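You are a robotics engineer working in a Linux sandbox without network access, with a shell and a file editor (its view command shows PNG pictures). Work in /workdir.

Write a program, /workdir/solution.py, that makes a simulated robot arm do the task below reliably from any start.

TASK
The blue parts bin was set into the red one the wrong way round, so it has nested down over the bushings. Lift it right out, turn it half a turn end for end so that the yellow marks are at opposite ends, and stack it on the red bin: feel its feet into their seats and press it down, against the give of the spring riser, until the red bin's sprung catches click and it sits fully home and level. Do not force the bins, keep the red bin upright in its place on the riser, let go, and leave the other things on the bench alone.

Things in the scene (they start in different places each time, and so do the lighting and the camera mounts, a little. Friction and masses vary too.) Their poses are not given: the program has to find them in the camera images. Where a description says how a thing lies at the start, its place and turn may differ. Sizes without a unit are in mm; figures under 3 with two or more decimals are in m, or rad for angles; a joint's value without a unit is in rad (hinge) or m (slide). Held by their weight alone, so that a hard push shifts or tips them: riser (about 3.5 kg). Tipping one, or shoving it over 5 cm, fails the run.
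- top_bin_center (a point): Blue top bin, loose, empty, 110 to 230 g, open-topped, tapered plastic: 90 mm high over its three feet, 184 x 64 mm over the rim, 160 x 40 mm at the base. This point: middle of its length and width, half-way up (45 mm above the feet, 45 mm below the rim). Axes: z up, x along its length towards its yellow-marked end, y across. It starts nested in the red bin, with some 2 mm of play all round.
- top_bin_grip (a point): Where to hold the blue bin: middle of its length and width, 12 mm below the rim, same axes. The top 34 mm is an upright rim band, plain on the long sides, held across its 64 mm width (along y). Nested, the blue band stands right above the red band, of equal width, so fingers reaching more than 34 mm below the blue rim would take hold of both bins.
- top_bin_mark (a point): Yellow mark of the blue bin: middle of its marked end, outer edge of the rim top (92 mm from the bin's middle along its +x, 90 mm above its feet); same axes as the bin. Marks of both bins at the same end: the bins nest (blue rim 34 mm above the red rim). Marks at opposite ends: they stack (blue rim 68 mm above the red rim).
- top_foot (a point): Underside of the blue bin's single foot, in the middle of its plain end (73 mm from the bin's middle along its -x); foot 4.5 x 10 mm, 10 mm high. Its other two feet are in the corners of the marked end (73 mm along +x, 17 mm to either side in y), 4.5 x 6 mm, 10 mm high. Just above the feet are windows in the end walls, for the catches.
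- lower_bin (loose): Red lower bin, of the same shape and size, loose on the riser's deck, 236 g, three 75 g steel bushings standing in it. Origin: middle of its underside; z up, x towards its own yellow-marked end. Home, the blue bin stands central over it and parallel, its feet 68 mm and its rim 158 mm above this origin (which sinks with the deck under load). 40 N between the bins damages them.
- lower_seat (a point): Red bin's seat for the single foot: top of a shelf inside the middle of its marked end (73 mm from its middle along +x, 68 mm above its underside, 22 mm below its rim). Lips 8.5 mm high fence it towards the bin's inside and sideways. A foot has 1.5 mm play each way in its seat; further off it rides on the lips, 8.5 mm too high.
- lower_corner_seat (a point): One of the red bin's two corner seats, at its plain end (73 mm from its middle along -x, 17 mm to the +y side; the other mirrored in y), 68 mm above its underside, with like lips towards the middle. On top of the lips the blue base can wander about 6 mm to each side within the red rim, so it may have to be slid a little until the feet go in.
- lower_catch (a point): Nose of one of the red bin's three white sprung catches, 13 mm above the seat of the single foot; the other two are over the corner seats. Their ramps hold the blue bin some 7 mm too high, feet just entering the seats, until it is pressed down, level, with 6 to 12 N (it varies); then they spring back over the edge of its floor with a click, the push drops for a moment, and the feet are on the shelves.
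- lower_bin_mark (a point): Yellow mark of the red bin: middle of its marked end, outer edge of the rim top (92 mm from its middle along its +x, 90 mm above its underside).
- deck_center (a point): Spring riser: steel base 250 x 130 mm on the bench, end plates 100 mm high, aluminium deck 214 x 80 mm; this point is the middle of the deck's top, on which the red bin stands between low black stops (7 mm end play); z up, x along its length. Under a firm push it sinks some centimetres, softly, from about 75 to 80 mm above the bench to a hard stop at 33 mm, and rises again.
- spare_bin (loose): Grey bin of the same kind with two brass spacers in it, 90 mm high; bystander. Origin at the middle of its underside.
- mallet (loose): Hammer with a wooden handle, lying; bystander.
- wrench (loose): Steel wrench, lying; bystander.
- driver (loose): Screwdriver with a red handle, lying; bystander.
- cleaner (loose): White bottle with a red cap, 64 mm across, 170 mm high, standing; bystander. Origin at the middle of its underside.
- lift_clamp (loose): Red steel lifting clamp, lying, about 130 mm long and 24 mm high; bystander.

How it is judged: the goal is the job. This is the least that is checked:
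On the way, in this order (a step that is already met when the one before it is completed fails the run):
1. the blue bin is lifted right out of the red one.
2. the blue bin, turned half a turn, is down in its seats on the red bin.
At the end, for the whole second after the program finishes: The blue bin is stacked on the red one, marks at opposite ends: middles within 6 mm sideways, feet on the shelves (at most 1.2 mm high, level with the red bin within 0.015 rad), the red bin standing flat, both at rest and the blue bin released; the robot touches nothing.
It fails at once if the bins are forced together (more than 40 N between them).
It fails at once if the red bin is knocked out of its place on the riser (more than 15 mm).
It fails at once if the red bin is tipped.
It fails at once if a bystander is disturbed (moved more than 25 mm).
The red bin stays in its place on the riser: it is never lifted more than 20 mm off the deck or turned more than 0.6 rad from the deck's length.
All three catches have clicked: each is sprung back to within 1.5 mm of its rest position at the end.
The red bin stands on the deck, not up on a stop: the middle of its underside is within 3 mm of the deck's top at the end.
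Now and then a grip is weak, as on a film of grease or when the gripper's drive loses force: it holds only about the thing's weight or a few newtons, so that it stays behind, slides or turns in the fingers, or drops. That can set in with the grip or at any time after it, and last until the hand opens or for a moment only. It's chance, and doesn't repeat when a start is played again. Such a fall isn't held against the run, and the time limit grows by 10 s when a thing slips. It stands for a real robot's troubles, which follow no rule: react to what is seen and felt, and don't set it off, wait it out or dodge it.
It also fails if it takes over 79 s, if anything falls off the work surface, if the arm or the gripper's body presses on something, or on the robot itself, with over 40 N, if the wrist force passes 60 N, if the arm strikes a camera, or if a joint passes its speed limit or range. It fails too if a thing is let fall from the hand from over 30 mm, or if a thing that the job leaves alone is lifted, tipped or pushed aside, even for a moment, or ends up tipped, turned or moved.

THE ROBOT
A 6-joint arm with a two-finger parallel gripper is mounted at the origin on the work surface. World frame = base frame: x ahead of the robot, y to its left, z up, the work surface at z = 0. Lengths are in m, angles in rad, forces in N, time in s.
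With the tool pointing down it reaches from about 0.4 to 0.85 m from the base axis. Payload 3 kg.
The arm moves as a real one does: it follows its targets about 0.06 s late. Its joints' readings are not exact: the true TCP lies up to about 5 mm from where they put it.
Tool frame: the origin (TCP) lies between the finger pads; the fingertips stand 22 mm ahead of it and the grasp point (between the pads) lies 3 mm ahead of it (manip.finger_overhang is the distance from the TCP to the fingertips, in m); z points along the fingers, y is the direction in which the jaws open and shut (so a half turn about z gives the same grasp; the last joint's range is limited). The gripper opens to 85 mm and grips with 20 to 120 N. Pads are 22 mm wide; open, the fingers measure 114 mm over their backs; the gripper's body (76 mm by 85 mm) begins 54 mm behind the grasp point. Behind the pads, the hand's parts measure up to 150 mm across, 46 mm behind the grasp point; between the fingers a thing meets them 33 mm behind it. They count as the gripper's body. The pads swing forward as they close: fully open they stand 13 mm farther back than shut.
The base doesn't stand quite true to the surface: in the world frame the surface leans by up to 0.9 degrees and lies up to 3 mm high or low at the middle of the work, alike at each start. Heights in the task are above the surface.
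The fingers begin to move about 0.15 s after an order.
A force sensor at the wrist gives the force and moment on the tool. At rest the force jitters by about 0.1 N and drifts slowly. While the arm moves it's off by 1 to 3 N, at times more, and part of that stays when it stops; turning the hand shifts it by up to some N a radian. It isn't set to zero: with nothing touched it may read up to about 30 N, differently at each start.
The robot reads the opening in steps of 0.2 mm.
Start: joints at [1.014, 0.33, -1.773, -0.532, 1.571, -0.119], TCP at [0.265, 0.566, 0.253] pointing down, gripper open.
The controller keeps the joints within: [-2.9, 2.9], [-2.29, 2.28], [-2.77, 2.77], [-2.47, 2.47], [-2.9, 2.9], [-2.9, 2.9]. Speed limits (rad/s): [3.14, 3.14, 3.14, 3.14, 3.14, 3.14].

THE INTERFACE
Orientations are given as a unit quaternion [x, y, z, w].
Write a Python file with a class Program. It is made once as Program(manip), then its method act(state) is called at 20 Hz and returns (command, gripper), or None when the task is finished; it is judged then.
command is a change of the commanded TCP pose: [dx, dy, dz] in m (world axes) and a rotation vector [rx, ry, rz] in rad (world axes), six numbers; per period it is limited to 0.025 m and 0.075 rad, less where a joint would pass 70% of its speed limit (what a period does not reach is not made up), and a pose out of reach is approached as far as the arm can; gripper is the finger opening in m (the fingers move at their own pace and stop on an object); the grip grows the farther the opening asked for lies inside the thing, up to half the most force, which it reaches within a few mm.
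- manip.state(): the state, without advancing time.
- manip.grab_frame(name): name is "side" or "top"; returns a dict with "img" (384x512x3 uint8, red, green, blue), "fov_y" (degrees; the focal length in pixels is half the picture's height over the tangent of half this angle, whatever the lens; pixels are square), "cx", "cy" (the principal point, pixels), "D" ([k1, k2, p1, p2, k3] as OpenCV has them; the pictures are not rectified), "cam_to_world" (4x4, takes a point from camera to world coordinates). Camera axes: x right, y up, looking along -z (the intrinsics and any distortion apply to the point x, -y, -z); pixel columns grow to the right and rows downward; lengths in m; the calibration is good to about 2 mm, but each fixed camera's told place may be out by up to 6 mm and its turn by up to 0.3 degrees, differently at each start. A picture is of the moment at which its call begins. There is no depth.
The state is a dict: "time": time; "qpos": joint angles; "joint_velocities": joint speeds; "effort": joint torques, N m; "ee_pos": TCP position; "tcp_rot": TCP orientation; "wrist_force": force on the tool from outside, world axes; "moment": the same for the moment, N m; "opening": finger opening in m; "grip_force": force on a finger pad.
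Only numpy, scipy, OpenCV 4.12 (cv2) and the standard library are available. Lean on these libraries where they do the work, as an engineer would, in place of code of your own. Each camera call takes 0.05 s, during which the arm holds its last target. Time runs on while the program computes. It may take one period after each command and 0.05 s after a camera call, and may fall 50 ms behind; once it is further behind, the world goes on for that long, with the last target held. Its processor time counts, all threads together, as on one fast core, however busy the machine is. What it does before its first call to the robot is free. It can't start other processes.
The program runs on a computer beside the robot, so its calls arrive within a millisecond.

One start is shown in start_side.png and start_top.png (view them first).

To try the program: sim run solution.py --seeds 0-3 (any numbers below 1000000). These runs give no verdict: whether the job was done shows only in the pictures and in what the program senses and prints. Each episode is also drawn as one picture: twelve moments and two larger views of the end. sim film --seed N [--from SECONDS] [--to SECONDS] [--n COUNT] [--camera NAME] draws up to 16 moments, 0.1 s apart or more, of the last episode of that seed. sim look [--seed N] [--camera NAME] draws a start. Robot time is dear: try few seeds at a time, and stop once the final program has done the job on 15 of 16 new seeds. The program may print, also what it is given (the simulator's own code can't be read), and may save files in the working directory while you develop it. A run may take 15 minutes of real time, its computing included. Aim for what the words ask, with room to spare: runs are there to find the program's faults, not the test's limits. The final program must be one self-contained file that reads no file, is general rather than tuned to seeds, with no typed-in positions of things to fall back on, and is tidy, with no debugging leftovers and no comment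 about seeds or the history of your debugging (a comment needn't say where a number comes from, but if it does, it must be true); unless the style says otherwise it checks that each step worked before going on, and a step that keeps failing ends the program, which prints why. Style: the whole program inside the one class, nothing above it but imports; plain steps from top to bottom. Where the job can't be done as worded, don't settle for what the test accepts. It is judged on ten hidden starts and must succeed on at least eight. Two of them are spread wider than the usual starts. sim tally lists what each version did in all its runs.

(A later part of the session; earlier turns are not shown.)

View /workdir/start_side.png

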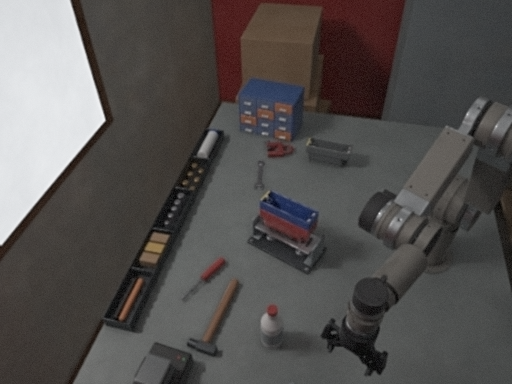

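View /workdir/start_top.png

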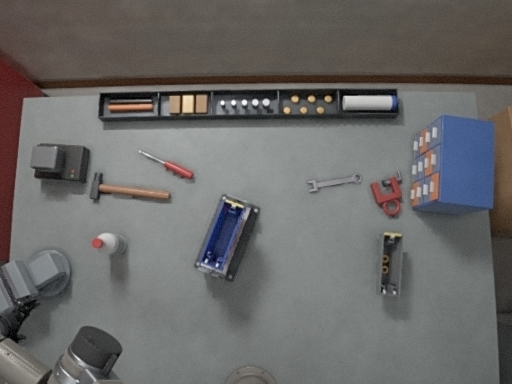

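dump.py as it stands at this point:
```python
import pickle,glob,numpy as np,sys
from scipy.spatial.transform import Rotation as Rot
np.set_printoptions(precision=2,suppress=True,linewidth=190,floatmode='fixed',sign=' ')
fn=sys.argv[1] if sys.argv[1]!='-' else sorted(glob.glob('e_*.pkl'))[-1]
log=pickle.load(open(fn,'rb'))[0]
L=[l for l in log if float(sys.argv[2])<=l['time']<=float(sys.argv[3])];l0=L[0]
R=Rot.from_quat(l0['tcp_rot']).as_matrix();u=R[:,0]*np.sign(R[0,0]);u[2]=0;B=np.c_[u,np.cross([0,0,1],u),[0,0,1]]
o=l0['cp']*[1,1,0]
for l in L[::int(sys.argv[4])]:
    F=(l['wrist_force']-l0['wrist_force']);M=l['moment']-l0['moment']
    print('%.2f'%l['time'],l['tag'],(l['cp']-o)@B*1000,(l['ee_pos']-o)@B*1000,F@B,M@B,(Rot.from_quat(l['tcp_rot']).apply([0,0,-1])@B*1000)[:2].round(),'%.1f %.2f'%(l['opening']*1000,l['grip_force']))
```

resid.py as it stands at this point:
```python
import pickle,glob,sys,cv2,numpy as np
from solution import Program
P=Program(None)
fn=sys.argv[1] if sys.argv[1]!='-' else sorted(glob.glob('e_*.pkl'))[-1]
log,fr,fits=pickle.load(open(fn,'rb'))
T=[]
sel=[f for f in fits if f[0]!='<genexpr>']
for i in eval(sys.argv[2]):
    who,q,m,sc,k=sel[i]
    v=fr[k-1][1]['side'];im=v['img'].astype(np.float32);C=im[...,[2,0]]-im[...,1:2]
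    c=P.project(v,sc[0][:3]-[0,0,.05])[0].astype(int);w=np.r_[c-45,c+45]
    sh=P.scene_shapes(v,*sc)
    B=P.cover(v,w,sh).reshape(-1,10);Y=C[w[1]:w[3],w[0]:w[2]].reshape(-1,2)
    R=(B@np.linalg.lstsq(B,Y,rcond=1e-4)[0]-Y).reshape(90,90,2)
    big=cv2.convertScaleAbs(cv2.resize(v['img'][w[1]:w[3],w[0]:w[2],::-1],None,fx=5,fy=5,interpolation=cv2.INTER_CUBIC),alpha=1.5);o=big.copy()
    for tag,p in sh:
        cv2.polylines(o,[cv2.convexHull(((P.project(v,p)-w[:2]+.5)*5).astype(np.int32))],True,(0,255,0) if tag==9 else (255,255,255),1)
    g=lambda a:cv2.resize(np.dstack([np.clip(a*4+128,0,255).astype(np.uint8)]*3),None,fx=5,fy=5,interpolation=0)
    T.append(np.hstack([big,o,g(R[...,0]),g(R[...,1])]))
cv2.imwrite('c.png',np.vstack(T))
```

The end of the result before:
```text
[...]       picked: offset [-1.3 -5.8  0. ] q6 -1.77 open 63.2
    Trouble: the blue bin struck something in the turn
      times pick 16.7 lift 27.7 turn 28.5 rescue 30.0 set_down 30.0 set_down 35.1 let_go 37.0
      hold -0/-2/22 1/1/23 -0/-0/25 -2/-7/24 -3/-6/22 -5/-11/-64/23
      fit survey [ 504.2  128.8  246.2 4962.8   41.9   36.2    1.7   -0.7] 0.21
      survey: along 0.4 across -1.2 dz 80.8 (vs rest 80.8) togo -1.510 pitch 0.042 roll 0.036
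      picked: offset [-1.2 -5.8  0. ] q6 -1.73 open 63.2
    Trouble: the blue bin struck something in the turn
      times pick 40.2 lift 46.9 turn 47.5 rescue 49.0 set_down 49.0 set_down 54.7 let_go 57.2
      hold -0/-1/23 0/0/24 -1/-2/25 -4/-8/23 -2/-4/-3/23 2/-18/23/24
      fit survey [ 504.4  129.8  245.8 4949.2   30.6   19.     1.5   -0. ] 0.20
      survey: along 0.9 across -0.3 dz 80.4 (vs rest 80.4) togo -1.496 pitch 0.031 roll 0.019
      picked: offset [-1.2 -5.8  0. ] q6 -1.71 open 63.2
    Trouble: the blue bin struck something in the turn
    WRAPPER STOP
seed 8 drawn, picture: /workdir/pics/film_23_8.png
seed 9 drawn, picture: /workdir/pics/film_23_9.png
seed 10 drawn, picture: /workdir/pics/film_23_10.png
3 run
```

```bash
cd /workdir; f=$(for f in $(ls -t e_*.pkl | head -3); do python3 -c "
import pickle;l=pickle.load(open('$f','rb'))[0]
if l[-1]['time']>70:print('$f')"; done); echo $f; python3 dump.py $f 19 30.3 3; python3 dump.py $f 48.3 49.4 1; python3 resid.py $f "[11,12,15,16]"
```

View /workdir/c.png

```text
e_1799216053687.pkl
19.02 pick [   0.00    0.00  302.59] [  7.91 -10.41 303.00] [ 0.00  0.00  0.00] [ 0.00  0.00  0.00] [ 2.00  2.00] 85.1 0.00
19.17 pick [ -6.39  12.03 302.17] [   1.71    1.46  302.60] [-2.51 -0.73  0.22] [-0.06 -0.11  0.12] [ 2.00  2.00] 85.1 0.00
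19.32 pick [-12.87  24.22 301.74] [ -4.64  13.61 302.20] [-0.68 -0.74  1.15] [-0.13 -0.21  0.28] [ 2.00  2.00] 85.1 0.00
19.47 pick [-19.35  36.41 301.31] [-11.07  25.87 302.24] [ 0.82 -1.18  4.40] [-0.13 -0.35  0.49] [ 1.00  2.00] 85.1 0.00
19.62 pick [-25.74  48.44 300.89] [-17.64  38.02 302.60] [-0.32 -1.82  1.78] [-0.14 -0.45  0.67] [-1.00  1.00] 85.1 0.00
19.77 pick [-31.95  60.13 300.47] [-24.42  49.79 302.95] [-0.36 -0.02  1.30] [-0.11 -0.60  0.87] [-2.00  0.00] 85.1 0.00
19.92 pick [-37.90  71.32 300.08] [-31.25  61.02 302.68] [ 0.74 -2.73  1.35] [-0.07 -0.69  1.09] [-3.00  0.00] 85.1 0.00
20.07 pick [-43.50  81.86 299.71] [-37.96  71.58 300.71] [-1.19 -1.06 -0.01] [ 0.01 -0.79  1.27] [ 0.00  2.00] 85.1 0.00
20.22 pick [-48.67  91.60 299.37] [-44.12  81.47 298.98] [-2.36 -1.33  0.69] [ 0.08 -0.85  1.41] [ 3.00  3.00] 85.1 0.00
20.37 pick [-53.35 100.40 299.06] [-48.97  90.98 298.81] [ 1.84 -1.24 -0.28] [ 0.17 -0.90  1.56] [ 3.00  3.00] 85.1 0.00
20.52 pick [-57.47 108.15 298.78] [-53.40  99.47 298.52] [ 1.32 -1.20  1.49] [ 0.24 -0.93  1.67] [ 3.00  3.00] 85.1 0.00
20.67 pick [-60.97 114.74 298.55] [-57.26 106.87 298.26] [ 1.74 -1.49  0.34] [ 0.33 -0.98  1.71] [ 3.00  3.00] 85.1 0.00
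20.82 pick [-63.80 120.07 298.36] [-60.50 113.08 298.04] [ 0.86 -2.31  0.48] [ 0.38 -0.98  1.75] [ 3.00  3.00] 85.1 0.00
20.97 pick [-65.93 124.07 298.22] [-63.07 118.00 297.87] [ 0.75 -1.81  1.38] [ 0.43 -0.97  1.79] [ 3.00  3.00] 85.1 0.00
21.12 pick [-67.32 126.69 298.13] [-64.94 121.59 297.74] [-0.39 -1.63  1.78] [ 0.45 -0.98  1.82] [ 3.00  3.00] 85.1 0.00
21.27 pick [-67.96 127.89 298.09] [-66.40 124.94 298.16] [-0.12 -2.20  1.03] [ 0.49 -0.97  1.82] [ 1.00  2.00] 85.1 0.00
21.42 pick [-68.00 127.97 293.69] [-67.29 126.88 298.35] [-0.41 -1.58  0.97] [ 0.48 -0.93  1.82] [ 0.00  2.00] 85.1 0.00
21.57 pick [-68.00 127.97 277.34] [-65.27 129.26 293.87] [ 0.43 -0.75  1.89] [ 0.47 -0.98  1.83] [-7.00 -5.00] 85.1 0.00
21.72 pick [-68.00 127.97 268.08] [-65.54 129.26 277.20] [ 1.18 -0.75 -0.71] [ 0.48 -1.00  1.82] [-6.00 -4.00] 85.1 0.00
21.87 pick [-68.00 127.97 268.08] [-66.50 128.71 270.64] [-0.16 -1.88  1.13] [ 0.49 -0.97  1.83] [-3.00 -2.00] 85.1 0.00
22.02 pick [-68.00 127.97 268.08] [-67.33 128.60 269.63] [ 0.41 -1.82  0.69] [ 0.48 -0.97  1.84] [-1.00 -2.00] 85.1 0.00
22.17 pick [-68.00 127.97 264.45] [-67.67 128.43 268.27] [ 1.10 -1.97  1.42] [ 0.48 -0.97  1.83] [-1.00 -2.00] 85.1 0.00
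22.32 pick [-68.00 127.97 260.81] [-67.91 128.28 264.14] [ 0.21 -1.48  1.91] [ 0.49 -0.98  1.84] [ 0.00 -1.00] 85.1 0.00
22.47 pick [-68.00 127.97 257.18] [-67.99 128.23 260.30] [ 0.51 -1.78  1.28] [ 0.49 -0.99  1.83] [ 1.00 -1.00] 85.1 0.00
22.62 pick [-68.00 127.97 253.54] [-68.02 128.21 256.57] [-0.53 -1.71  1.21] [ 0.49 -1.00  1.84] [ 1.00 -1.00] 85.1 0.00
22.77 pick [-68.00 127.97 249.90] [-68.04 128.20 252.90] [ 0.68 -1.50  1.18] [ 0.49 -0.97  1.81] [ 1.00 -1.00] 85.1 0.00
22.92 pick [-68.00 127.97 246.27] [-68.05 128.19 249.25] [-0.05 -1.85  1.36] [ 0.49 -1.00  1.83] [ 1.00 -1.00] 85.1 0.00
23.07 pick [-68.00 127.97 242.63] [-68.05 128.19 245.61] [ 0.17 -1.21  1.73] [ 0.47 -0.99  1.85] [ 1.00 -1.00] 85.1 0.00
23.22 pick [-68.00 127.97 238.99] [-68.05 128.19 241.97] [ 0.07 -1.99  1.28] [ 0.49 -0.98  1.85] [ 1.00 -1.00] 85.1 0.00
23.37 pick [-68.00 127.97 235.36] [-68.05 128.19 238.33] [-0.07 -2.04  1.12] [ 0.50 -0.97  1.82] [ 1.00 -1.00] 85.1 0.00
23.52 pick [-68.00 127.97 231.72] [-68.05 128.19 234.69] [-0.24 -1.45  1.76] [ 0.49 -0.98  1.82] [ 1.00 -1.00] 85.1 0.00
23.67 pick [-68.00 127.97 228.08] [-68.05 128.19 231.05] [ 0.35 -1.48  1.43] [ 0.47 -0.99  1.83] [ 1.00 -1.00] 85.1 0.00
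23.82 pick [-68.00 127.97 228.08] [-68.10 128.16 228.49] [ 0.29 -1.55  1.00] [ 0.47 -0.97  1.85] [ 1.00 -1.00] 85.1 0.00
23.97 pick [-68.00 127.97 228.08] [-68.10 128.16 228.48] [ 0.21 -1.67  1.06] [ 0.47 -0.99  1.83] [ 1.00 -1.00] 85.1 0.00
24.12 pick [-68.00 127.97 228.08] [-68.10 128.16 228.48] [ 0.27 -1.39  1.28] [ 0.50 -0.98  1.84] [ 1.00 -1.00] 85.1 0.00
24.27 pick [-68.00 127.97 228.08] [-68.09 128.16 228.48] [ 0.45 -1.47  1.24] [ 0.48 -0.97  1.84] [ 1.00 -1.00] 83.4 0.00
24.42 pick [-68.00 127.97 228.08] [-68.09 128.16 228.48] [ 0.24 -1.42  1.18] [ 0.49 -0.98  1.84] [ 1.00 -1.00] 81.1 0.00
24.57 pick [-68.00 127.97 228.08] [-68.10 128.16 228.48] [ 0.30 -1.49  1.23] [ 0.48 -0.97  1.83] [ 1.00 -1.00] 78.6 0.00
24.72 pick [-68.00 127.97 228.08] [-68.09 128.16 228.48] [ 0.39 -1.54  1.18] [ 0.48 -0.98  1.82] [ 1.00 -1.00] 76.2 0.00
24.87 pick [-68.00 127.97 228.08] [-68.09 128.16 228.48] [ 0.36 -1.48  1.32] [ 0.47 -0.98  1.85] [ 1.00 -1.00] 73.8 0.00
25.02 pick [-68.00 127.97 228.08] [-68.10 128.16 228.48] [ 0.17 -1.48  1.32] [ 0.47 -0.96  1.85] [ 1.00 -1.00] 71.5 0.04
25.17 pick [-68.00 127.97 228.08] [-68.09 128.16 228.49] [-0.20 -1.58  1.44] [ 0.43 -0.92  1.84] [ 1.00 -1.00] 69.0 0.21
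25.32 pick [-69.20 126.91 228.28] [-68.10 128.16 228.48] [-0.19 -2.00  1.25] [ 0.41 -0.89  1.84] [ 1.00 -1.00] 69.0 0.30
25.47 pick [-70.39 125.86 228.48] [-70.21 126.75 226.31] [ 0.14 -1.78  1.23] [ 0.47 -0.96  1.85] [ 5.00  2.00] 69.0 0.00
25.62 pick [-70.39 125.86 228.48] [-70.73 126.40 227.37] [ 0.65 -1.38  1.18] [ 0.48 -0.98  1.85] [ 3.00  1.00] 69.0 0.00
25.77 pick [-70.39 125.86 228.48] [-70.69 126.43 228.33] [ 0.10 -1.83  1.09] [ 0.49 -0.97  1.85] [ 2.00 -0.00] 69.0 0.00
25.92 pick [-70.39 125.86 228.48] [-70.68 126.43 228.80] [-0.06 -1.79  1.20] [ 0.49 -0.98  1.84] [ 1.00 -1.00] 69.0 0.00
26.07 pick [-70.39 125.86 228.48] [-70.68 126.44 229.00] [-0.06 -1.41  1.12] [ 0.47 -0.98  1.83] [ 1.00 -1.00] 69.0 0.00
26.22 pick [-70.39 125.86 228.48] [-70.68 126.44 229.08] [-0.03 -1.43  0.90] [ 0.49 -0.98  1.84] [ 1.00 -1.00] 69.0 0.00
26.37 pick [-70.39 125.86 228.48] [-70.68 126.44 229.11] [ 0.22 -1.56  1.08] [ 0.47 -0.99  1.85] [ 1.00 -1.00] 69.0 0.00
26.52 pick [-70.39 125.86 228.48] [-70.68 126.43 229.12] [ 0.15 -1.59  1.10] [ 0.48 -0.98  1.84] [ 1.00 -1.00] 69.0 0.00
26.67 pick [-70.39 125.86 228.48] [-70.68 126.44 229.12] [ 0.35 -1.53  1.02] [ 0.49 -0.98  1.85] [ 0.00 -1.00] 69.0 0.00
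26.82 pick [-70.39 125.86 228.48] [-70.68 126.44 229.13] [ 0.09 -1.54  1.05] [ 0.48 -0.97  1.86] [ 0.00 -1.00] 69.0 0.00
26.97 pick [-70.39 125.86 228.48] [-70.68 126.44 229.13] [-0.04 -1.60  0.93] [ 0.47 -0.96  1.84] [ 0.00 -1.00] 69.0 0.00
27.12 pick [-70.39 125.86 228.48] [-70.68 126.44 229.13] [ 0.17 -1.59  0.98] [ 0.48 -0.98  1.84] [ 0.00 -1.00] 69.0 0.00
27.27 pick [-70.39 125.86 228.48] [-70.68 126.44 229.13] [ 0.11 -1.58  0.93] [ 0.48 -0.98  1.85] [ 0.00 -1.00] 64.8 0.00
27.42 pick [-70.39 125.86 228.48] [-70.67 126.44 229.13] [ 0.29 -1.29  1.05] [ 0.52 -1.03  1.83] [ 0.00 -1.00] 63.2 65.74
27.57 pick [-70.39 125.86 228.48] [-70.67 126.44 229.13] [ 0.55 -1.52  1.10] [ 0.52 -1.03  1.84] [ 0.00 -1.00] 63.2 65.74
27.72 lift [-70.39 125.86 228.88] [-70.67 126.44 229.13] [ 0.37 -1.45  1.10] [ 0.53 -1.02  1.83] [ 0.00 -1.00] 63.2 65.74
27.87 lift [-70.39 125.86 234.31] [-70.73 126.40 230.52] [ 0.65 -1.35 -0.32] [ 0.52 -1.02  1.82] [-1.00 -2.00] 63.2 65.93
28.02 lift [-70.39 125.86 243.15] [-72.67 125.11 234.74] [-0.29 -2.87 -0.96] [ 0.49 -0.97  1.84] [ 5.00  2.00] 63.2 65.99
28.17 lift [-70.39 125.86 250.23] [-71.55 125.85 245.30] [ 0.40 -1.90  0.80] [ 0.48 -0.98  1.85] [ 2.00 -0.00] 63.2 65.98
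28.32 lift [-69.75 125.13 251.79] [-71.06 126.18 251.51] [ 0.57 -1.86 -0.94] [ 0.48 -0.97  1.83] [ 1.00 -1.00] 63.2 65.98
28.47 turn [-67.80 122.91 251.79] [-69.57 124.67 252.16] [ 0.41 -1.77 -0.90] [ 0.46 -1.00  1.84] [ 1.00 -1.00] 63.2 65.99
28.62 turn [-67.80 122.91 251.79] [-68.38 123.33 252.16] [ 0.14 -1.44 -0.87] [ 0.49 -1.00  1.85] [ 1.00 -1.00] 63.2 65.99
28.82 turn [-67.80 122.91 251.79] [-68.17 123.10 252.16] [ 0.18 -1.49 -0.87] [ 0.46 -0.98  1.86] [ 1.00 -1.00] 63.2 65.99
29.02 turn [-67.80 122.91 251.79] [-68.11 123.03 252.16] [ 0.06 -1.60 -1.56] [ 0.44 -1.00  1.84] [ 1.00 -1.00] 63.2 65.97
29.17 turn [-67.80 122.91 251.79] [-68.11 123.02 252.16] [ 0.64 -1.53 -1.41] [ 0.41 -0.98  1.78] [ 1.00 -1.00] 63.2 65.91
29.37 turn [-67.80 122.91 251.79] [-68.11 123.02 252.16] [-0.51 -1.58 -1.07] [ 0.32 -0.95  1.75] [ 1.00 -1.00] 63.2 65.91
29.52 turn [-67.80 122.91 251.79] [-68.11 123.02 252.16] [ 0.80 -0.58 -0.42] [ 0.23 -0.93  1.67] [ 1.00 -1.00] 63.2 65.91
29.72 turn [-67.80 122.91 251.79] [-68.11 123.02 252.16] [-0.15 -2.61 -1.81] [ 0.16 -0.89  1.54] [ 1.00 -1.00] 63.2 65.91
29.92 turn [-67.80 122.91 251.79] [-68.11 123.02 252.16] [-0.84 -1.27 -1.43] [ 0.06 -0.85  1.44] [ 1.00 -1.00] 63.2 65.92
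30.07 set_down [-67.80 122.91 251.79] [-68.11 123.02 252.16] [ 0.65 -1.71 -0.87] [-0.00 -0.78  1.21] [ 1.00 -1.00] 63.2 65.92
30.22 set_down [-67.80 122.91 251.79] [-68.11 123.02 252.16] [ 0.16 -1.28 -1.22] [-0.00 -0.77  1.23] [ 1.00 -1.00] 63.2 65.92
48.38 turn [   0.00    0.00  251.79] [  0.00  -0.03 252.27] [ 0.00  0.00  0.00] [ 0.00  0.00  0.00] [ 0.00  0.00] 63.2 65.94
48.43 turn [   0.00    0.00  251.79] [  0.00  -0.03 252.27] [-0.52 -0.25 -0.17] [-0.03 -0.01 -0.06] [ 0.00  0.00] 63.2 65.93
48.48 turn [   0.00    0.00  251.79] [  0.00  -0.03 252.27] [-0.78 -0.18  0.64] [-0.07 -0.04 -0.06] [ 0.00  0.00] 63.2 65.93
48.53 turn [   0.00    0.00  251.79] [  0.00  -0.03 252.27] [ 0.83  0.70  0.49] [-0.09 -0.06 -0.12] [ 0.00  0.00] 63.2 65.93
48.58 turn [   0.00    0.00  251.79] [  0.00  -0.03 252.27] [ 0.63  0.06  0.08] [-0.13 -0.08 -0.15] [ 0.00  0.00] 63.2 65.93
48.68 turn [   0.00    0.00  251.79] [  0.00  -0.03 252.27] [ 1.18  0.86 -0.72] [-0.15 -0.09 -0.18] [ 0.00  0.00] 63.2 65.95
48.73 turn [   0.00    0.00  251.79] [  0.00  -0.03 252.27] [ 0.32  0.69 -1.27] [-0.16 -0.12 -0.23] [ 0.00  0.00] 63.2 65.94
48.78 turn [   0.00    0.00  251.79] [  0.00  -0.03 252.27] [ 0.44  0.61 -0.52] [-0.19 -0.13 -0.29] [ 0.00  0.00] 63.2 65.93
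48.83 turn [   0.00    0.00  251.79] [  0.00  -0.03 252.27] [ 0.67 -0.02 -0.82] [-0.23 -0.16 -0.34] [ 0.00  0.00] 63.2 65.93
48.88 turn [   0.00    0.00  251.79] [  0.00  -0.03 252.27] [ 0.40  0.68  0.05] [-0.27 -0.16 -0.37] [ 0.00  0.00] 63.2 65.93
48.98 turn [   0.00    0.00  251.79] [  0.00  -0.03 252.27] [-0.04  0.74 -0.42] [-0.31 -0.18 -0.42] [ 0.00  0.00] 63.2 65.95
49.03 set_down [   0.00    0.00  251.79] [  0.00  -0.03 252.27] [-0.30  1.46 -0.23] [-0.32 -0.18 -0.51] [ 0.00  0.00] 63.2 65.94
49.08 set_down [   0.00    0.00  251.79] [  0.00  -0.03 252.27] [ 0.06  0.67  1.01] [-0.37 -0.19 -0.58] [ 0.00  0.00] 63.2 65.94
49.13 set_down [   0.00    0.00  251.79] [  0.00  -0.03 252.27] [ 0.60  0.24 -0.10] [-0.37 -0.19 -0.57] [ 0.00  0.00] 63.2 65.94
49.18 set_down [   0.00    0.00  251.79] [  0.00  -0.03 252.27] [ 0.60  0.30 -0.23] [-0.36 -0.19 -0.56] [ 0.00  0.00] 63.2 65.95
49.23 set_down [   0.00    0.00  251.79] [  0.00  -0.03 252.27] [ 0.75  0.19 -0.30] [-0.37 -0.18 -0.56] [ 0.00  0.00] 63.2 65.95
49.28 set_down [   0.00    0.00  250.90] [  0.00  -0.03 252.27] [ 0.78  0.15 -0.01] [-0.37 -0.19 -0.58] [ 0.00  0.00] 63.2 65.95
49.33 set_down [   0.00    0.00  250.01] [  0.00  -0.03 252.27] [ 0.71  0.22 -0.02] [-0.37 -0.19 -0.55] [ 0.00  0.00] 63.2 65.95
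49.38 set_down [   0.00    0.00  249.12] [  0.00  -0.03 252.27] [ 0.74  0.15  0.04] [-0.38 -0.19 -0.56] [ 0.00  0.00] 63.2 65.95
```

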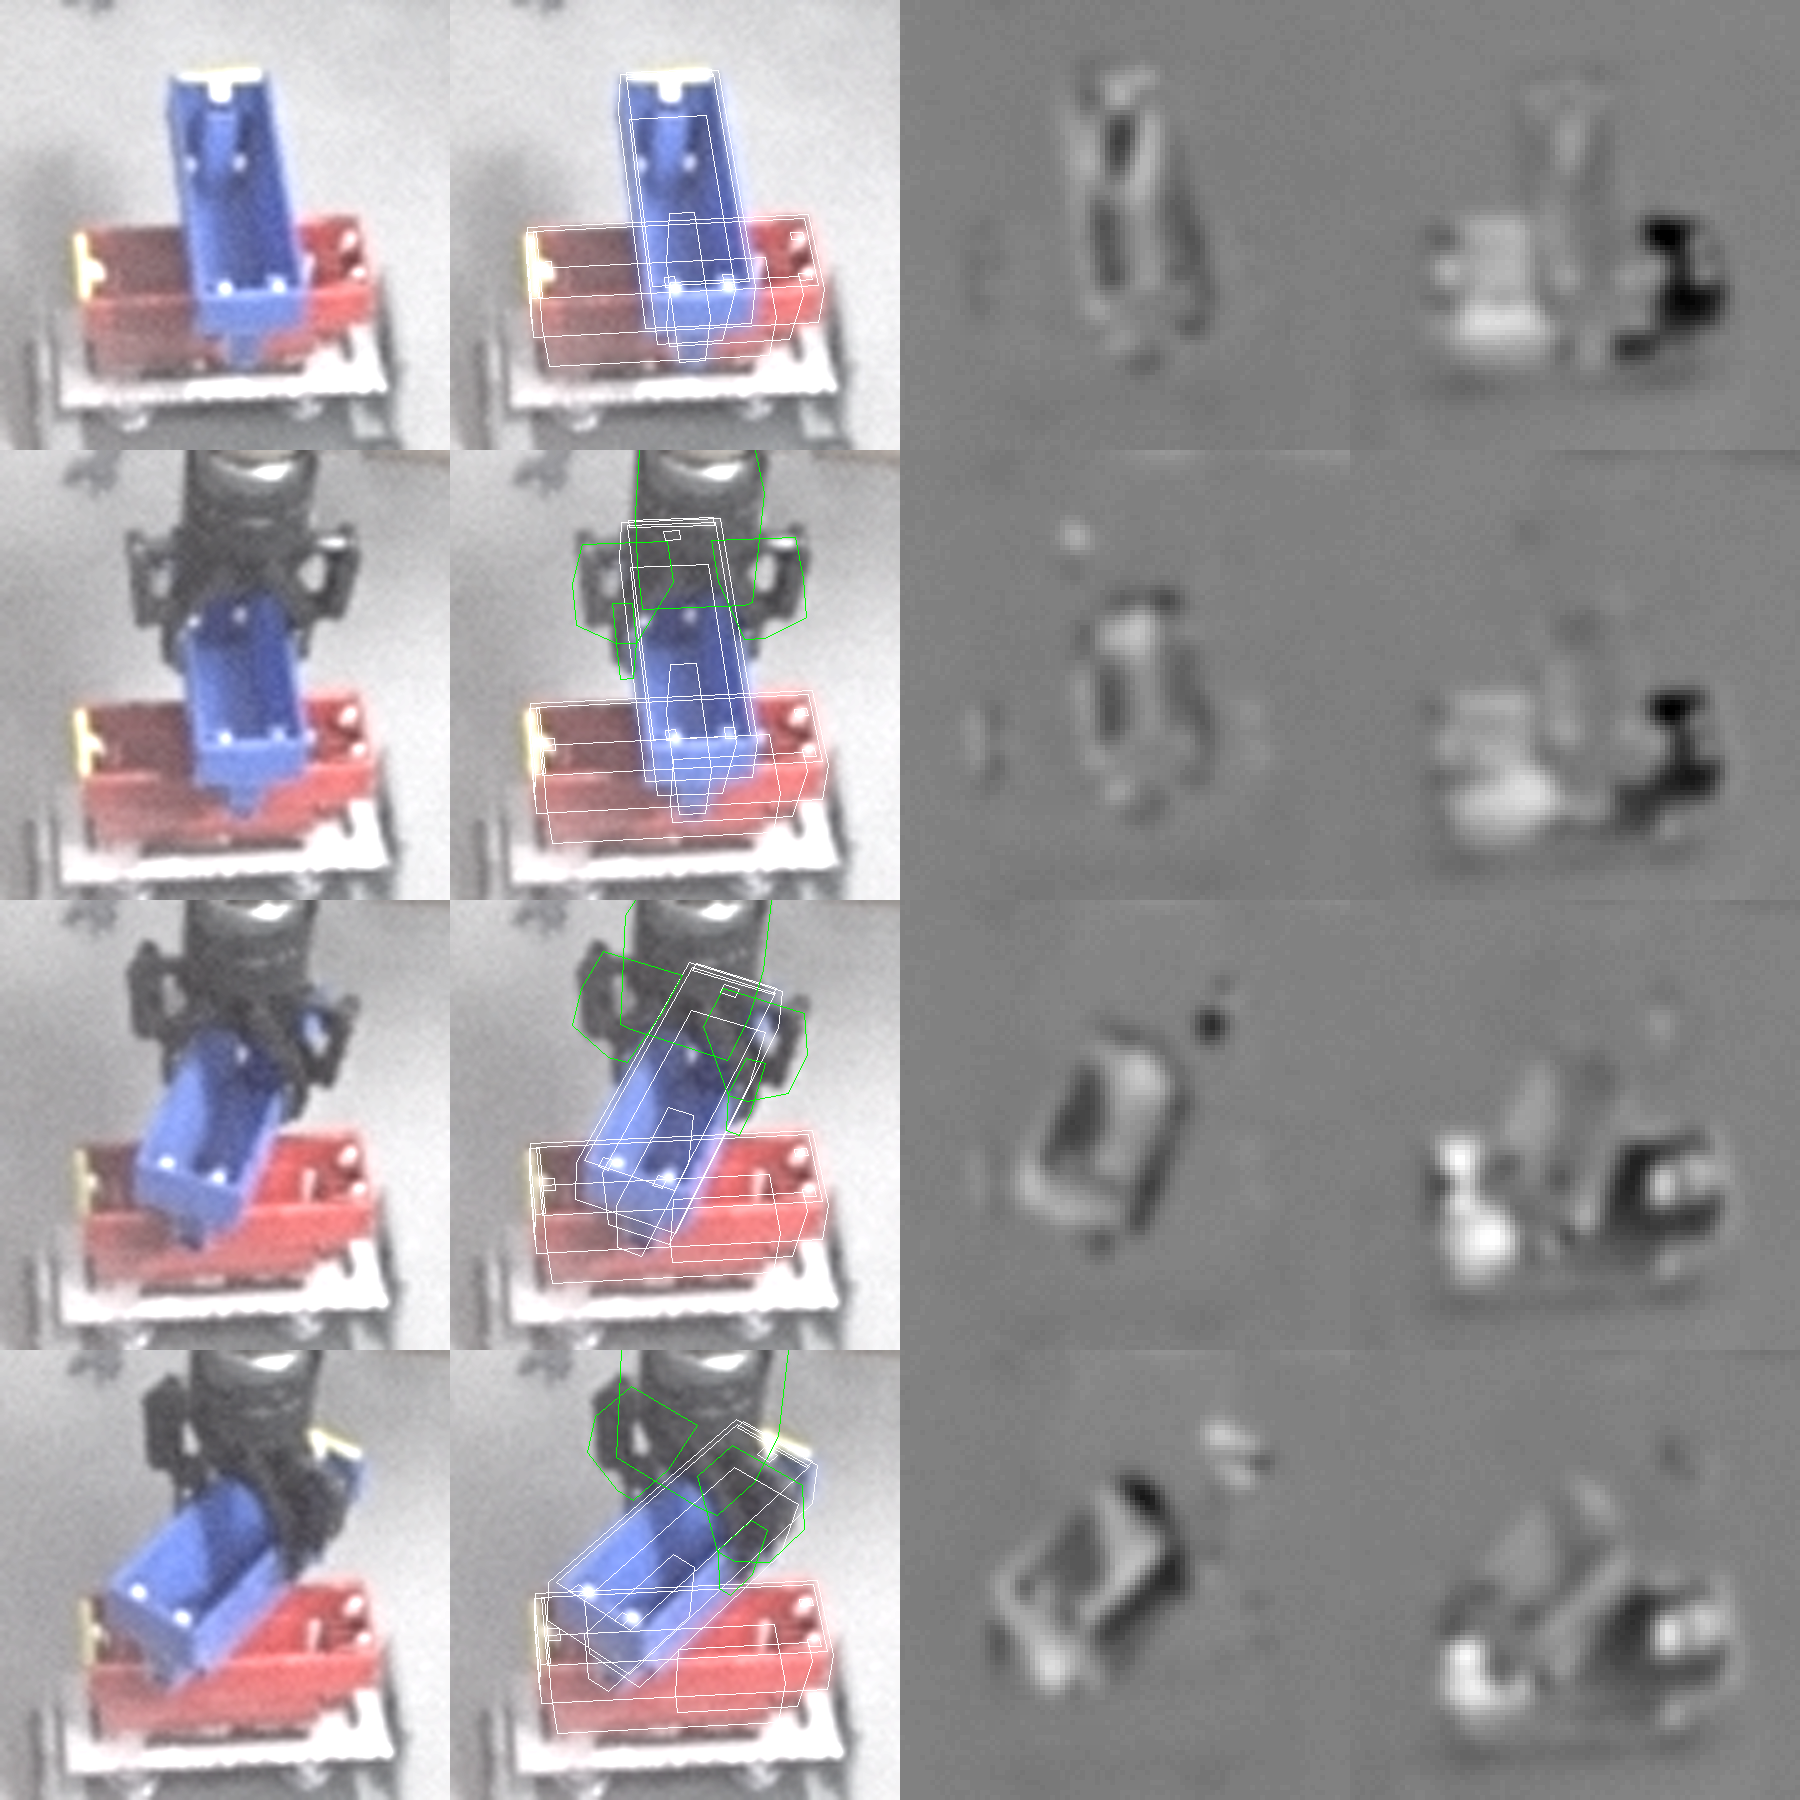

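```bash
cd /workdir; python3 - <<'E'
import pickle,glob,numpy as np,itertools
for fn in sorted(glob.glob('e_*.pkl'))[3:]:
    log=pickle.load(open(fn,'rb'))[0];out=[];g=[]
    for k,grp in itertools.groupby(log,lambda l:l['tag']):
        L=list(grp)
        if k=='turn':
            H=np.array([np.r_[l['qpos'][5],l['moment']] for l in L]);w=0
            for i in range(4,len(H)):
                h=H[max(0,i-11):i+1]; past=h[:-2]-h[:-2].mean(0)
                slope=past[:,0]@past[:,1:]/(past[:,0]@past[:,0]+1e-3)
                d=h[-1]-h[-3]; w=max(w,np.linalg.norm(d[1:]-slope*d[0]))
            out.append('%.3f'%w); g.append('%.0f/%.1f'%(np.median([l['grip_force'] for l in L]),1e3*np.median([l['opening'] for l in L])))
    print(fn,'%.0f'%log[-1]['time'],out,g)
E
for f in $(ls -t e_*.pkl | head -3); do python3 -c "
import pickle;l=pickle.load(open('$f','rb'))[0]
print('$f',l[-1]['time'])"; done
```

```text
e_1799214641692.pkl 51 ['0.054', '0.051'] ['66/62.6', '67/62.6']
e_1799215089387.pkl 46 ['0.057'] ['66/62.8']
e_1799215314214.pkl 33 ['0.051'] ['66/62.8']
e_1799215451278.pkl 47 ['0.062', '0.041'] ['35/63.4', '66/63.0']
e_1799215452751.pkl 47 ['0.067', '0.071'] ['66/62.8', '66/62.8']
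e_1799215453002.pkl 46 ['0.088', '0.076'] ['67/62.8', '66/62.8']
e_1799215483206.pkl 78 ['0.064', '0.053'] ['66/62.8', '66/62.8']
e_1799215609708.pkl 44 ['0.071', '0.054'] ['66/62.8', '28/63.5']
e_1799215631751.pkl 18 ['0.081'] ['66/62.8']
e_1799215744488.pkl 22 ['0.085'] ['66/62.8']
e_1799215817122.pkl 70 ['0.072', '0.058'] ['66/62.8', '66/62.8']
e_1799215943179.pkl 52 ['0.077', '0.039'] ['66/63.0', '66/63.0']
e_1799216006603.pkl 50 ['0.044', '0.048'] ['66/63.0', '66/63.4']
e_1799216013705.pkl 48 ['0.041', '0.050'] ['66/63.0', '25/63.7']
e_1799216053687.pkl 78 ['0.090', '0.064', '0.065', '0.060'] ['66/63.0', '66/63.2', '66/63.2', '66/63.2']
e_1799216053687.pkl 77.5333
e_1799216013705.pkl 47.8167
e_1799216006603.pkl 49.5417
```

```bash
cd /workdir; python3 - <<'E'
import pickle,glob,numpy as np,itertools
for fn in sorted(glob.glob('e_*.pkl'))[3:]:
    log=pickle.load(open(fn,'rb'))[0];ev=[];prev=0
    for l in log:
        if abs(l['grip_force']-prev)>9: ev.append('%.1f:%s:%.0f'%(l['time'],l['tag'][:4],l['grip_force']));prev=l['grip_force']
    print(fn[-9:-4],*ev)
E
python3 dump.py e_1799216013705.pkl 30 42 4
```

```text
41692 13.3:pick:30 13.3:pick:65 20.9:let_:33 20.9:let_:0 33.3:pick:15 33.4:pick:55 33.4:pick:67 48.2:let_:33 48.2:let_:0
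89387 6.7:pick:24 6.7:pick:65 7.0:pick:23 7.0:pick:5 8.3:let_:70 8.7:let_:53 8.8:let_:0 18.5:pick:17 18.5:pick:59
14214 7.9:pick:44 7.9:pick:66 29.6:let_:35 29.6:let_:0
51278 6.7:pick:32 6.7:pick:66 6.9:pick:54 7.0:pick:37 13.9:let_:69 14.0:let_:37 14.0:let_:0 25.9:pick:30 26.0:pick:66 43.5:let_:39 43.5:let_:0
52751 6.6:pick:20 6.7:pick:60 14.0:let_:35 14.0:let_:0 25.1:pick:18 25.8:pick:62 43.7:let_:38 43.7:let_:0
53002 6.5:pick:17 7.2:pick:59 14.5:let_:36 14.5:let_:0 25.5:pick:34 25.5:pick:66 43.1:let_:37 43.2:let_:0
83206 7.1:pick:32 7.2:pick:65 14.4:let_:38 14.4:let_:0 26.7:pick:10 26.7:pick:46 26.8:pick:67 50.3:let_:37 50.4:let_:0 58.6:pick:19 58.7:pick:41 58.7:pick:63 59.8:seat:15 60.6:let_:0 68.8:pick:10 68.9:pick:26 69.0:pick:46 69.3:pick:36 73.3:sear:72
09708 6.7:pick:24 6.7:pick:65 11.7:let_:1 21.7:pick:35 21.8:pick:66 22.0:pick:37 22.3:lift:27 34.0:cent:70 40.8:let_:45 40.8:let_:0
31751 7.8:pick:44 7.9:pick:66 15.5:let_:1
44488 7.8:pick:44 7.9:pick:66 15.6:set_:0
17122 7.1:pick:32 7.2:pick:65 14.3:let_:37 14.4:let_:0 26.6:pick:28 26.6:pick:65 44.5:let_:6 54.8:pick:35 54.8:pick:65 67.1:let_:38 67.2:let_:0
43179 7.9:pick:9 7.9:pick:48 8.0:pick:67 15.5:set_:1 17.0:set_:27 17.0:set_:65 22.2:let_:44 22.3:let_:1 32.5:pick:33 32.6:pick:66 49.4:let_:43 49.4:let_:0
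06603 9.4:pick:37 9.4:pick:66 17.1:let_:43 17.1:let_:0 28.2:pick:21 28.3:pick:66 46.4:let_:54 46.5:let_:0
13705 5.9:pick:18 5.9:pick:42 6.0:pick:65 9.9:turn:33 10.0:turn:17 10.1:set_:73 11.4:set_:35 11.4:set_:0 12.6:set_:21 12.6:set_:62 17.4:let_:36 17.4:let_:0 25.9:pick:21 25.9:pick:48 26.2:pick:29 38.1:cent:71 44.6:let_:58 44.6:let_:0
53687 6.7:pick:28 6.7:pick:65 13.9:let_:41 13.9:let_:0 27.3:pick:26 27.4:pick:66 31.3:set_:46 31.3:set_:0 32.8:set_:28 32.8:set_:66 35.3:set_:21 35.4:set_:73 37.4:let_:46 37.4:let_:0 45.7:pick:21 45.8:pick:49 45.8:pick:66 50.4:set_:49 50.5:set_:0 52.2:set_:28 52.2:set_:66 57.6:let_:0 66.1:pick:21 66.1:pick:49 66.2:pick:66 70.7:set_:49 70.8:set_:0 72.4:set_:27 72.4:set_:66 77.4:let_:55 77.5:let_:0
30.01 turn [   0.00    0.00  255.06] [ -0.12   0.42 255.79] [ 0.00  0.00  0.00] [ 0.00  0.00  0.00] [ 1.00  0.00] 63.7 26.15
30.21 line_up [   0.00    0.00  255.06] [ -0.13   0.42 255.78] [-0.09  0.46 -0.17] [-0.02  0.00 -0.00] [ 1.00  0.00] 63.7 26.15
30.52 line_up [ -1.09   0.74 255.06] [ -0.13   0.42 255.78] [ 0.04  0.52 -0.33] [-0.02 -0.01 -0.01] [ 1.00  0.00] 63.7 26.15
30.72 seat [ -1.09   0.74 255.06] [ -0.13   0.42 255.79] [ 0.44  0.75 -0.63] [ 0.02 -0.03 -0.01] [ 1.00  0.00] 63.7 26.15
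30.92 seat [ -1.09   0.74 255.06] [ -0.10   0.43 256.58] [ 0.00  0.49 -0.33] [-0.01 -0.01  0.00] [-0.00 -0.00] 63.7 26.15
31.12 seat [ -1.09   0.74 255.06] [ -0.10   0.43 256.60] [ 0.04  0.63 -0.27] [-0.01 -0.01  0.01] [-1.00 -0.00] 63.7 26.15
31.32 seat [ -1.09   0.74 255.06] [ -0.29   0.76 256.59] [ 0.16  0.00 -0.55] [ 0.02 -0.00 -0.02] [-1.00 -0.00] 63.7 26.15
31.52 seat [ -1.09   0.74 255.06] [ -0.55   1.21 256.59] [ 0.23  0.53 -0.62] [-0.01  0.00  0.00] [-1.00 -0.00] 63.7 26.15
31.72 seat [ -1.09   0.74 255.06] [ -0.57   1.24 256.60] [-0.00  0.51 -0.55] [-0.00 -0.00 -0.00] [-1.00 -0.00] 63.7 26.15
31.92 seat [ -1.09   0.74 255.06] [ -1.16   1.00 255.74] [ 0.22  0.24 -0.53] [-0.02 -0.01 -0.01] [ 1.00  0.00] 63.7 26.15
32.12 seat [ -1.09   0.74 254.29] [ -1.22   0.97 255.66] [ 0.23  0.28 -0.84] [ 0.00 -0.01  0.00] [ 1.00  0.00] 63.7 26.15
32.32 seat [ -1.09   0.74 248.96] [ -2.03   0.63 254.26] [ 0.62  0.31 -0.60] [-0.00  0.01 -0.01] [ 1.00  0.00] 63.7 26.15
32.52 seat [ -1.09   0.74 241.82] [ -1.40   0.90 248.11] [-0.19  0.86 -1.32] [-0.01 -0.01 -0.01] [-1.00 -1.00] 63.7 26.15
32.72 seat [ -1.09   0.74 237.60] [ -1.28   0.95 240.32] [ 0.55  0.02  0.04] [-0.01 -0.01 -0.00] [ 0.00  0.00] 63.7 26.16
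32.92 seat [ -1.09   0.74 237.41] [ -1.19   0.98 238.10] [ 0.17  0.29 -0.42] [-0.01  0.00  0.00] [ 1.00  0.00] 63.7 26.15
33.12 centre_in_mouth [ -1.08   0.21 237.41] [ -1.18   0.99 238.01] [ 0.12  0.37 -0.35] [-0.01 -0.01 -0.01] [ 1.00  0.00] 63.7 26.15
33.32 centre_in_mouth [ -1.03  -1.93 237.41] [ -1.94   0.67 236.94] [-0.31  0.56 -0.58] [ 0.01  0.01 -0.01] [ 3.00  1.00] 63.7 26.15
33.52 centre_in_mouth [ -0.98  -4.06 237.41] [ -2.68  -0.26 235.51] [ 0.12  0.65 -0.31] [ 0.00  0.00  0.00] [ 5.00  2.00] 63.7 26.15
33.72 centre_in_mouth [ -0.93  -6.19 237.41] [ -1.80  -3.97 235.69] [-0.07  0.26 -0.51] [-0.01  0.00  0.00] [ 5.00  2.00] 63.7 26.15
33.92 centre_in_mouth [ -0.95  -5.09 237.41] [ -1.08  -5.97 237.22] [ 0.23  0.96 -0.62] [ 0.09 -0.01 -0.04] [ 2.00  1.00] 63.7 26.14
34.12 centre_in_mouth [ -1.01  -2.91 237.41] [ -1.08  -5.96 237.23] [ 0.24  0.97 -0.36] [ 0.12 -0.01 -0.04] [ 2.00  1.00] 63.7 26.14
34.32 centre_in_mouth [ -1.06  -0.72 237.41] [ -0.56  -4.81 238.53] [ 0.47  0.73 -0.04] [-0.02  0.00  0.01] [-1.00 -0.00] 63.7 26.13
34.52 centre_in_mouth [ -1.11   1.46 237.41] [ -0.27  -0.53 240.09] [ 0.07  0.88 -0.15] [-0.01 -0.00 -0.00] [-4.00 -2.00] 63.7 26.14
34.72 centre_in_mouth [ -1.16   3.64 237.41] [ -0.59   2.57 239.09] [-0.31  0.71 -0.41] [-0.00  0.00  0.01] [-2.00 -1.00] 63.7 26.14
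34.92 centre_in_mouth [ -1.22   5.82 237.41] [ -1.11   5.11 238.31] [ 0.17  0.31 -0.96] [-0.01  0.00  0.01] [ 0.00 -1.00] 63.7 26.14
35.12 centre_in_mouth [ -1.27   8.01 237.41] [ -1.26   7.30 238.10] [ 0.31  0.49 -0.78] [-0.01 -0.01 -0.01] [ 1.00 -1.00] 63.7 26.14
35.32 centre_in_mouth [ -1.32  10.19 237.41] [ -1.34   9.47 238.02] [ 0.11  0.52 -0.07] [-0.02 -0.01 -0.01] [ 1.00 -1.00] 63.7 26.14
35.52 centre_in_mouth [ -1.23   6.21 237.41] [ -1.38  10.39 237.96] [ 0.07 -0.09 -0.19] [-0.14 -0.01  0.04] [ 1.00 -1.00] 63.7 26.15
35.72 centre_in_mouth [ -1.13   2.22 237.41] [ -1.66   7.63 236.54] [-0.32  0.67 -1.19] [-0.02 -0.01 -0.00] [ 4.00  0.00] 63.7 26.18
35.92 centre_in_mouth [ -1.13   2.22 237.41] [ -1.85   3.97 236.74] [ 0.46  1.04 -0.51] [-0.01 -0.01  0.01] [ 5.00  1.00] 63.7 26.18
36.12 centre_in_mouth [ -1.13   2.22 237.41] [ -1.76   2.79 237.12] [-0.11  1.02 -0.58] [ 0.00 -0.00 -0.00] [ 5.00  1.00] 63.7 26.18
36.32 centre_in_mouth [ -1.13   2.22 235.01] [ -1.29   2.61 237.62] [ 0.00  0.70 -0.34] [-0.00  0.00 -0.00] [ 1.00 -1.00] 63.7 26.18
36.52 centre_in_mouth [ -1.13   2.22 231.81] [ -0.98   2.68 237.62] [-0.14  0.69  0.13] [ 0.01 -0.01  0.01] [-4.00 -3.00] 63.7 26.17
36.72 centre_in_mouth [ -1.13   2.22 228.61] [ -1.12   2.61 232.56] [ 0.15  0.60 -0.45] [ 0.00  0.01 -0.00] [-1.00 -2.00] 63.7 26.19
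36.92 centre_in_mouth [ -1.14   2.22 225.41] [ -1.09   2.63 228.27] [-0.44  0.52  2.46] [-0.03  0.04 -0.01] [ 0.00 -1.00] 63.7 26.29
37.12 centre_in_mouth [ -1.14   2.22 222.21] [ -1.03   2.65 224.83] [-0.46  0.17  3.35] [-0.01  0.07  0.01] [ 0.00 -1.00] 63.7 26.62
37.32 centre_in_mouth [ -1.14   2.22 219.01] [ -1.06   2.64 221.45] [ 0.23  0.12  3.64] [-0.01  0.01 -0.01] [ 1.00 -1.00] 63.7 26.93
37.52 centre_in_mouth [ -1.14   2.22 215.81] [ -1.14   2.60 218.08] [-0.26  0.36  3.87] [ 0.02  0.03 -0.00] [ 1.00 -1.00] 63.7 27.75
37.72 centre_in_mouth [ -1.15   2.23 212.61] [ -1.13   2.49 214.83] [ 0.22  1.31  3.55] [ 0.09  0.04 -0.00] [ 1.00 -0.00] 63.7 29.71
37.92 centre_in_mouth [ -1.29   2.21 209.41] [ -1.33   2.30 211.33] [-1.05  0.52  3.50] [-0.05  0.10 -0.00] [ 1.00  0.00] 63.7 26.30
38.12 centre_in_mouth [ -1.24   2.21 206.21] [ -1.19   2.36 208.46] [-0.85  0.48  6.19] [-0.12  0.48  0.07] [-0.00 -0.00] 63.4 69.85
38.32 centre_in_mouth [ -1.19   2.20 203.01] [ -1.08   2.41 205.36] [-1.43  0.21  6.94] [-0.09  0.55  0.06] [ 1.00  0.00] 63.4 69.95
38.52 centre_in_mouth [ -1.11   2.19 199.81] [ -1.00   2.45 202.31] [-0.96  0.79  7.72] [-0.09  0.61  0.03] [ 2.00  0.00] 63.4 70.11
38.72 centre_in_mouth [ -1.03   2.17 196.61] [ -0.86   2.50 199.26] [-1.32  0.23  8.69] [-0.10  0.67  0.04] [ 3.00  1.00] 63.4 70.24
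38.92 centre_in_mouth [ -0.88   2.16 193.41] [ -0.69   2.58 196.22] [-1.49  0.23 10.54] [-0.07  0.72  0.00] [ 5.00  2.00] 63.4 70.36
39.12 centre_in_mouth [ -0.70   2.18 190.20] [ -0.50   2.67 193.19] [-1.02  1.10 11.68] [ 0.06  0.76 -0.05] [ 7.00  3.00] 63.4 70.61
39.32 centre_in_mouth [ -0.60   2.42 187.40] [ -0.00   2.35 190.14] [-1.64  3.11 12.64] [ 0.64  1.35 -0.17] [ 10.00   3.00] 63.4 70.71
39.52 centre_in_mouth [ -0.35   2.72 185.80] [ -0.14   2.13 187.63] [  1.28   2.72  12.53] [ 0.72  0.64 -0.09] [ 13.00   5.00] 63.4 70.94
39.72 centre_in_mouth [ -0.01   2.86 184.19] [ -0.38   1.95 185.38] [  1.96   2.73  11.14] [ 0.51  0.44 -0.12] [ 17.00   5.00] 63.4 70.95
39.92 centre_in_mouth [   0.56    3.02  182.58] [ -0.55   1.66 183.09] [  4.13   3.16  14.15] [ 0.67  0.08 -0.16] [ 21.00   5.00] 63.4 71.21
40.12 centre_in_mouth [   0.76    3.04  180.98] [ -0.19   1.87 181.28] [-3.75 -0.57 14.79] [-0.24  1.73 -0.11] [ 24.00   5.00] 63.4 71.18
40.32 rock [   0.64    2.01  180.96] [   0.21    1.35  180.52] [-4.23 -0.55 13.60] [-0.39  1.39 -0.00] [29.00 -1.00] 63.4 71.06
40.52 rock [   0.11    1.85  180.96] [   0.74    0.83  180.55] [-4.16 -0.80 13.64] [-0.45  1.16  0.04] [32.00 -7.00] 63.4 71.06
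40.72 rock [ -0.45   2.62 180.97] [   0.74    0.83  180.55] [-4.18 -0.78 13.67] [-0.45  1.16  0.01] [32.00 -7.00] 63.4 71.06
40.92 rock [ -0.53   4.06 180.96] [  0.59  -0.15 180.09] [-0.40  4.98 13.42] [ 1.18  0.28  0.00] [ 34.00   3.00] 63.4 71.16
41.12 rock [ -0.69   4.59 180.96] [   0.59    0.71  180.70] [-1.34  4.04 13.69] [ 1.02  0.46  0.06] [ 33.00  11.00] 63.4 71.10
41.32 rock [ -0.80   4.12 180.97] [   0.59    0.73  180.71] [-1.37  3.89 13.62] [ 0.99  0.45  0.05] [ 33.00  11.00] 63.4 71.08
41.52 try_catches [ -0.80   4.12 182.79] [   0.66    1.20  180.97] [-3.18 -1.56 13.42] [-0.54  0.82  0.07] [ 32.00   8.00] 63.4 71.05
41.72 try_catches [ -0.80   4.12 187.92] [   0.33    1.04  181.15] [  4.21   0.71  12.17] [ 0.08 -0.71  0.07] [ 33.00   9.00] 63.4 71.06
41.92 try_catches [ -0.80   4.12 195.41] [ -1.01   0.40 185.43] [ 3.16  1.09  7.54] [ 0.44 -0.78  0.00] [ 37.00  11.00] 63.4 70.60
```

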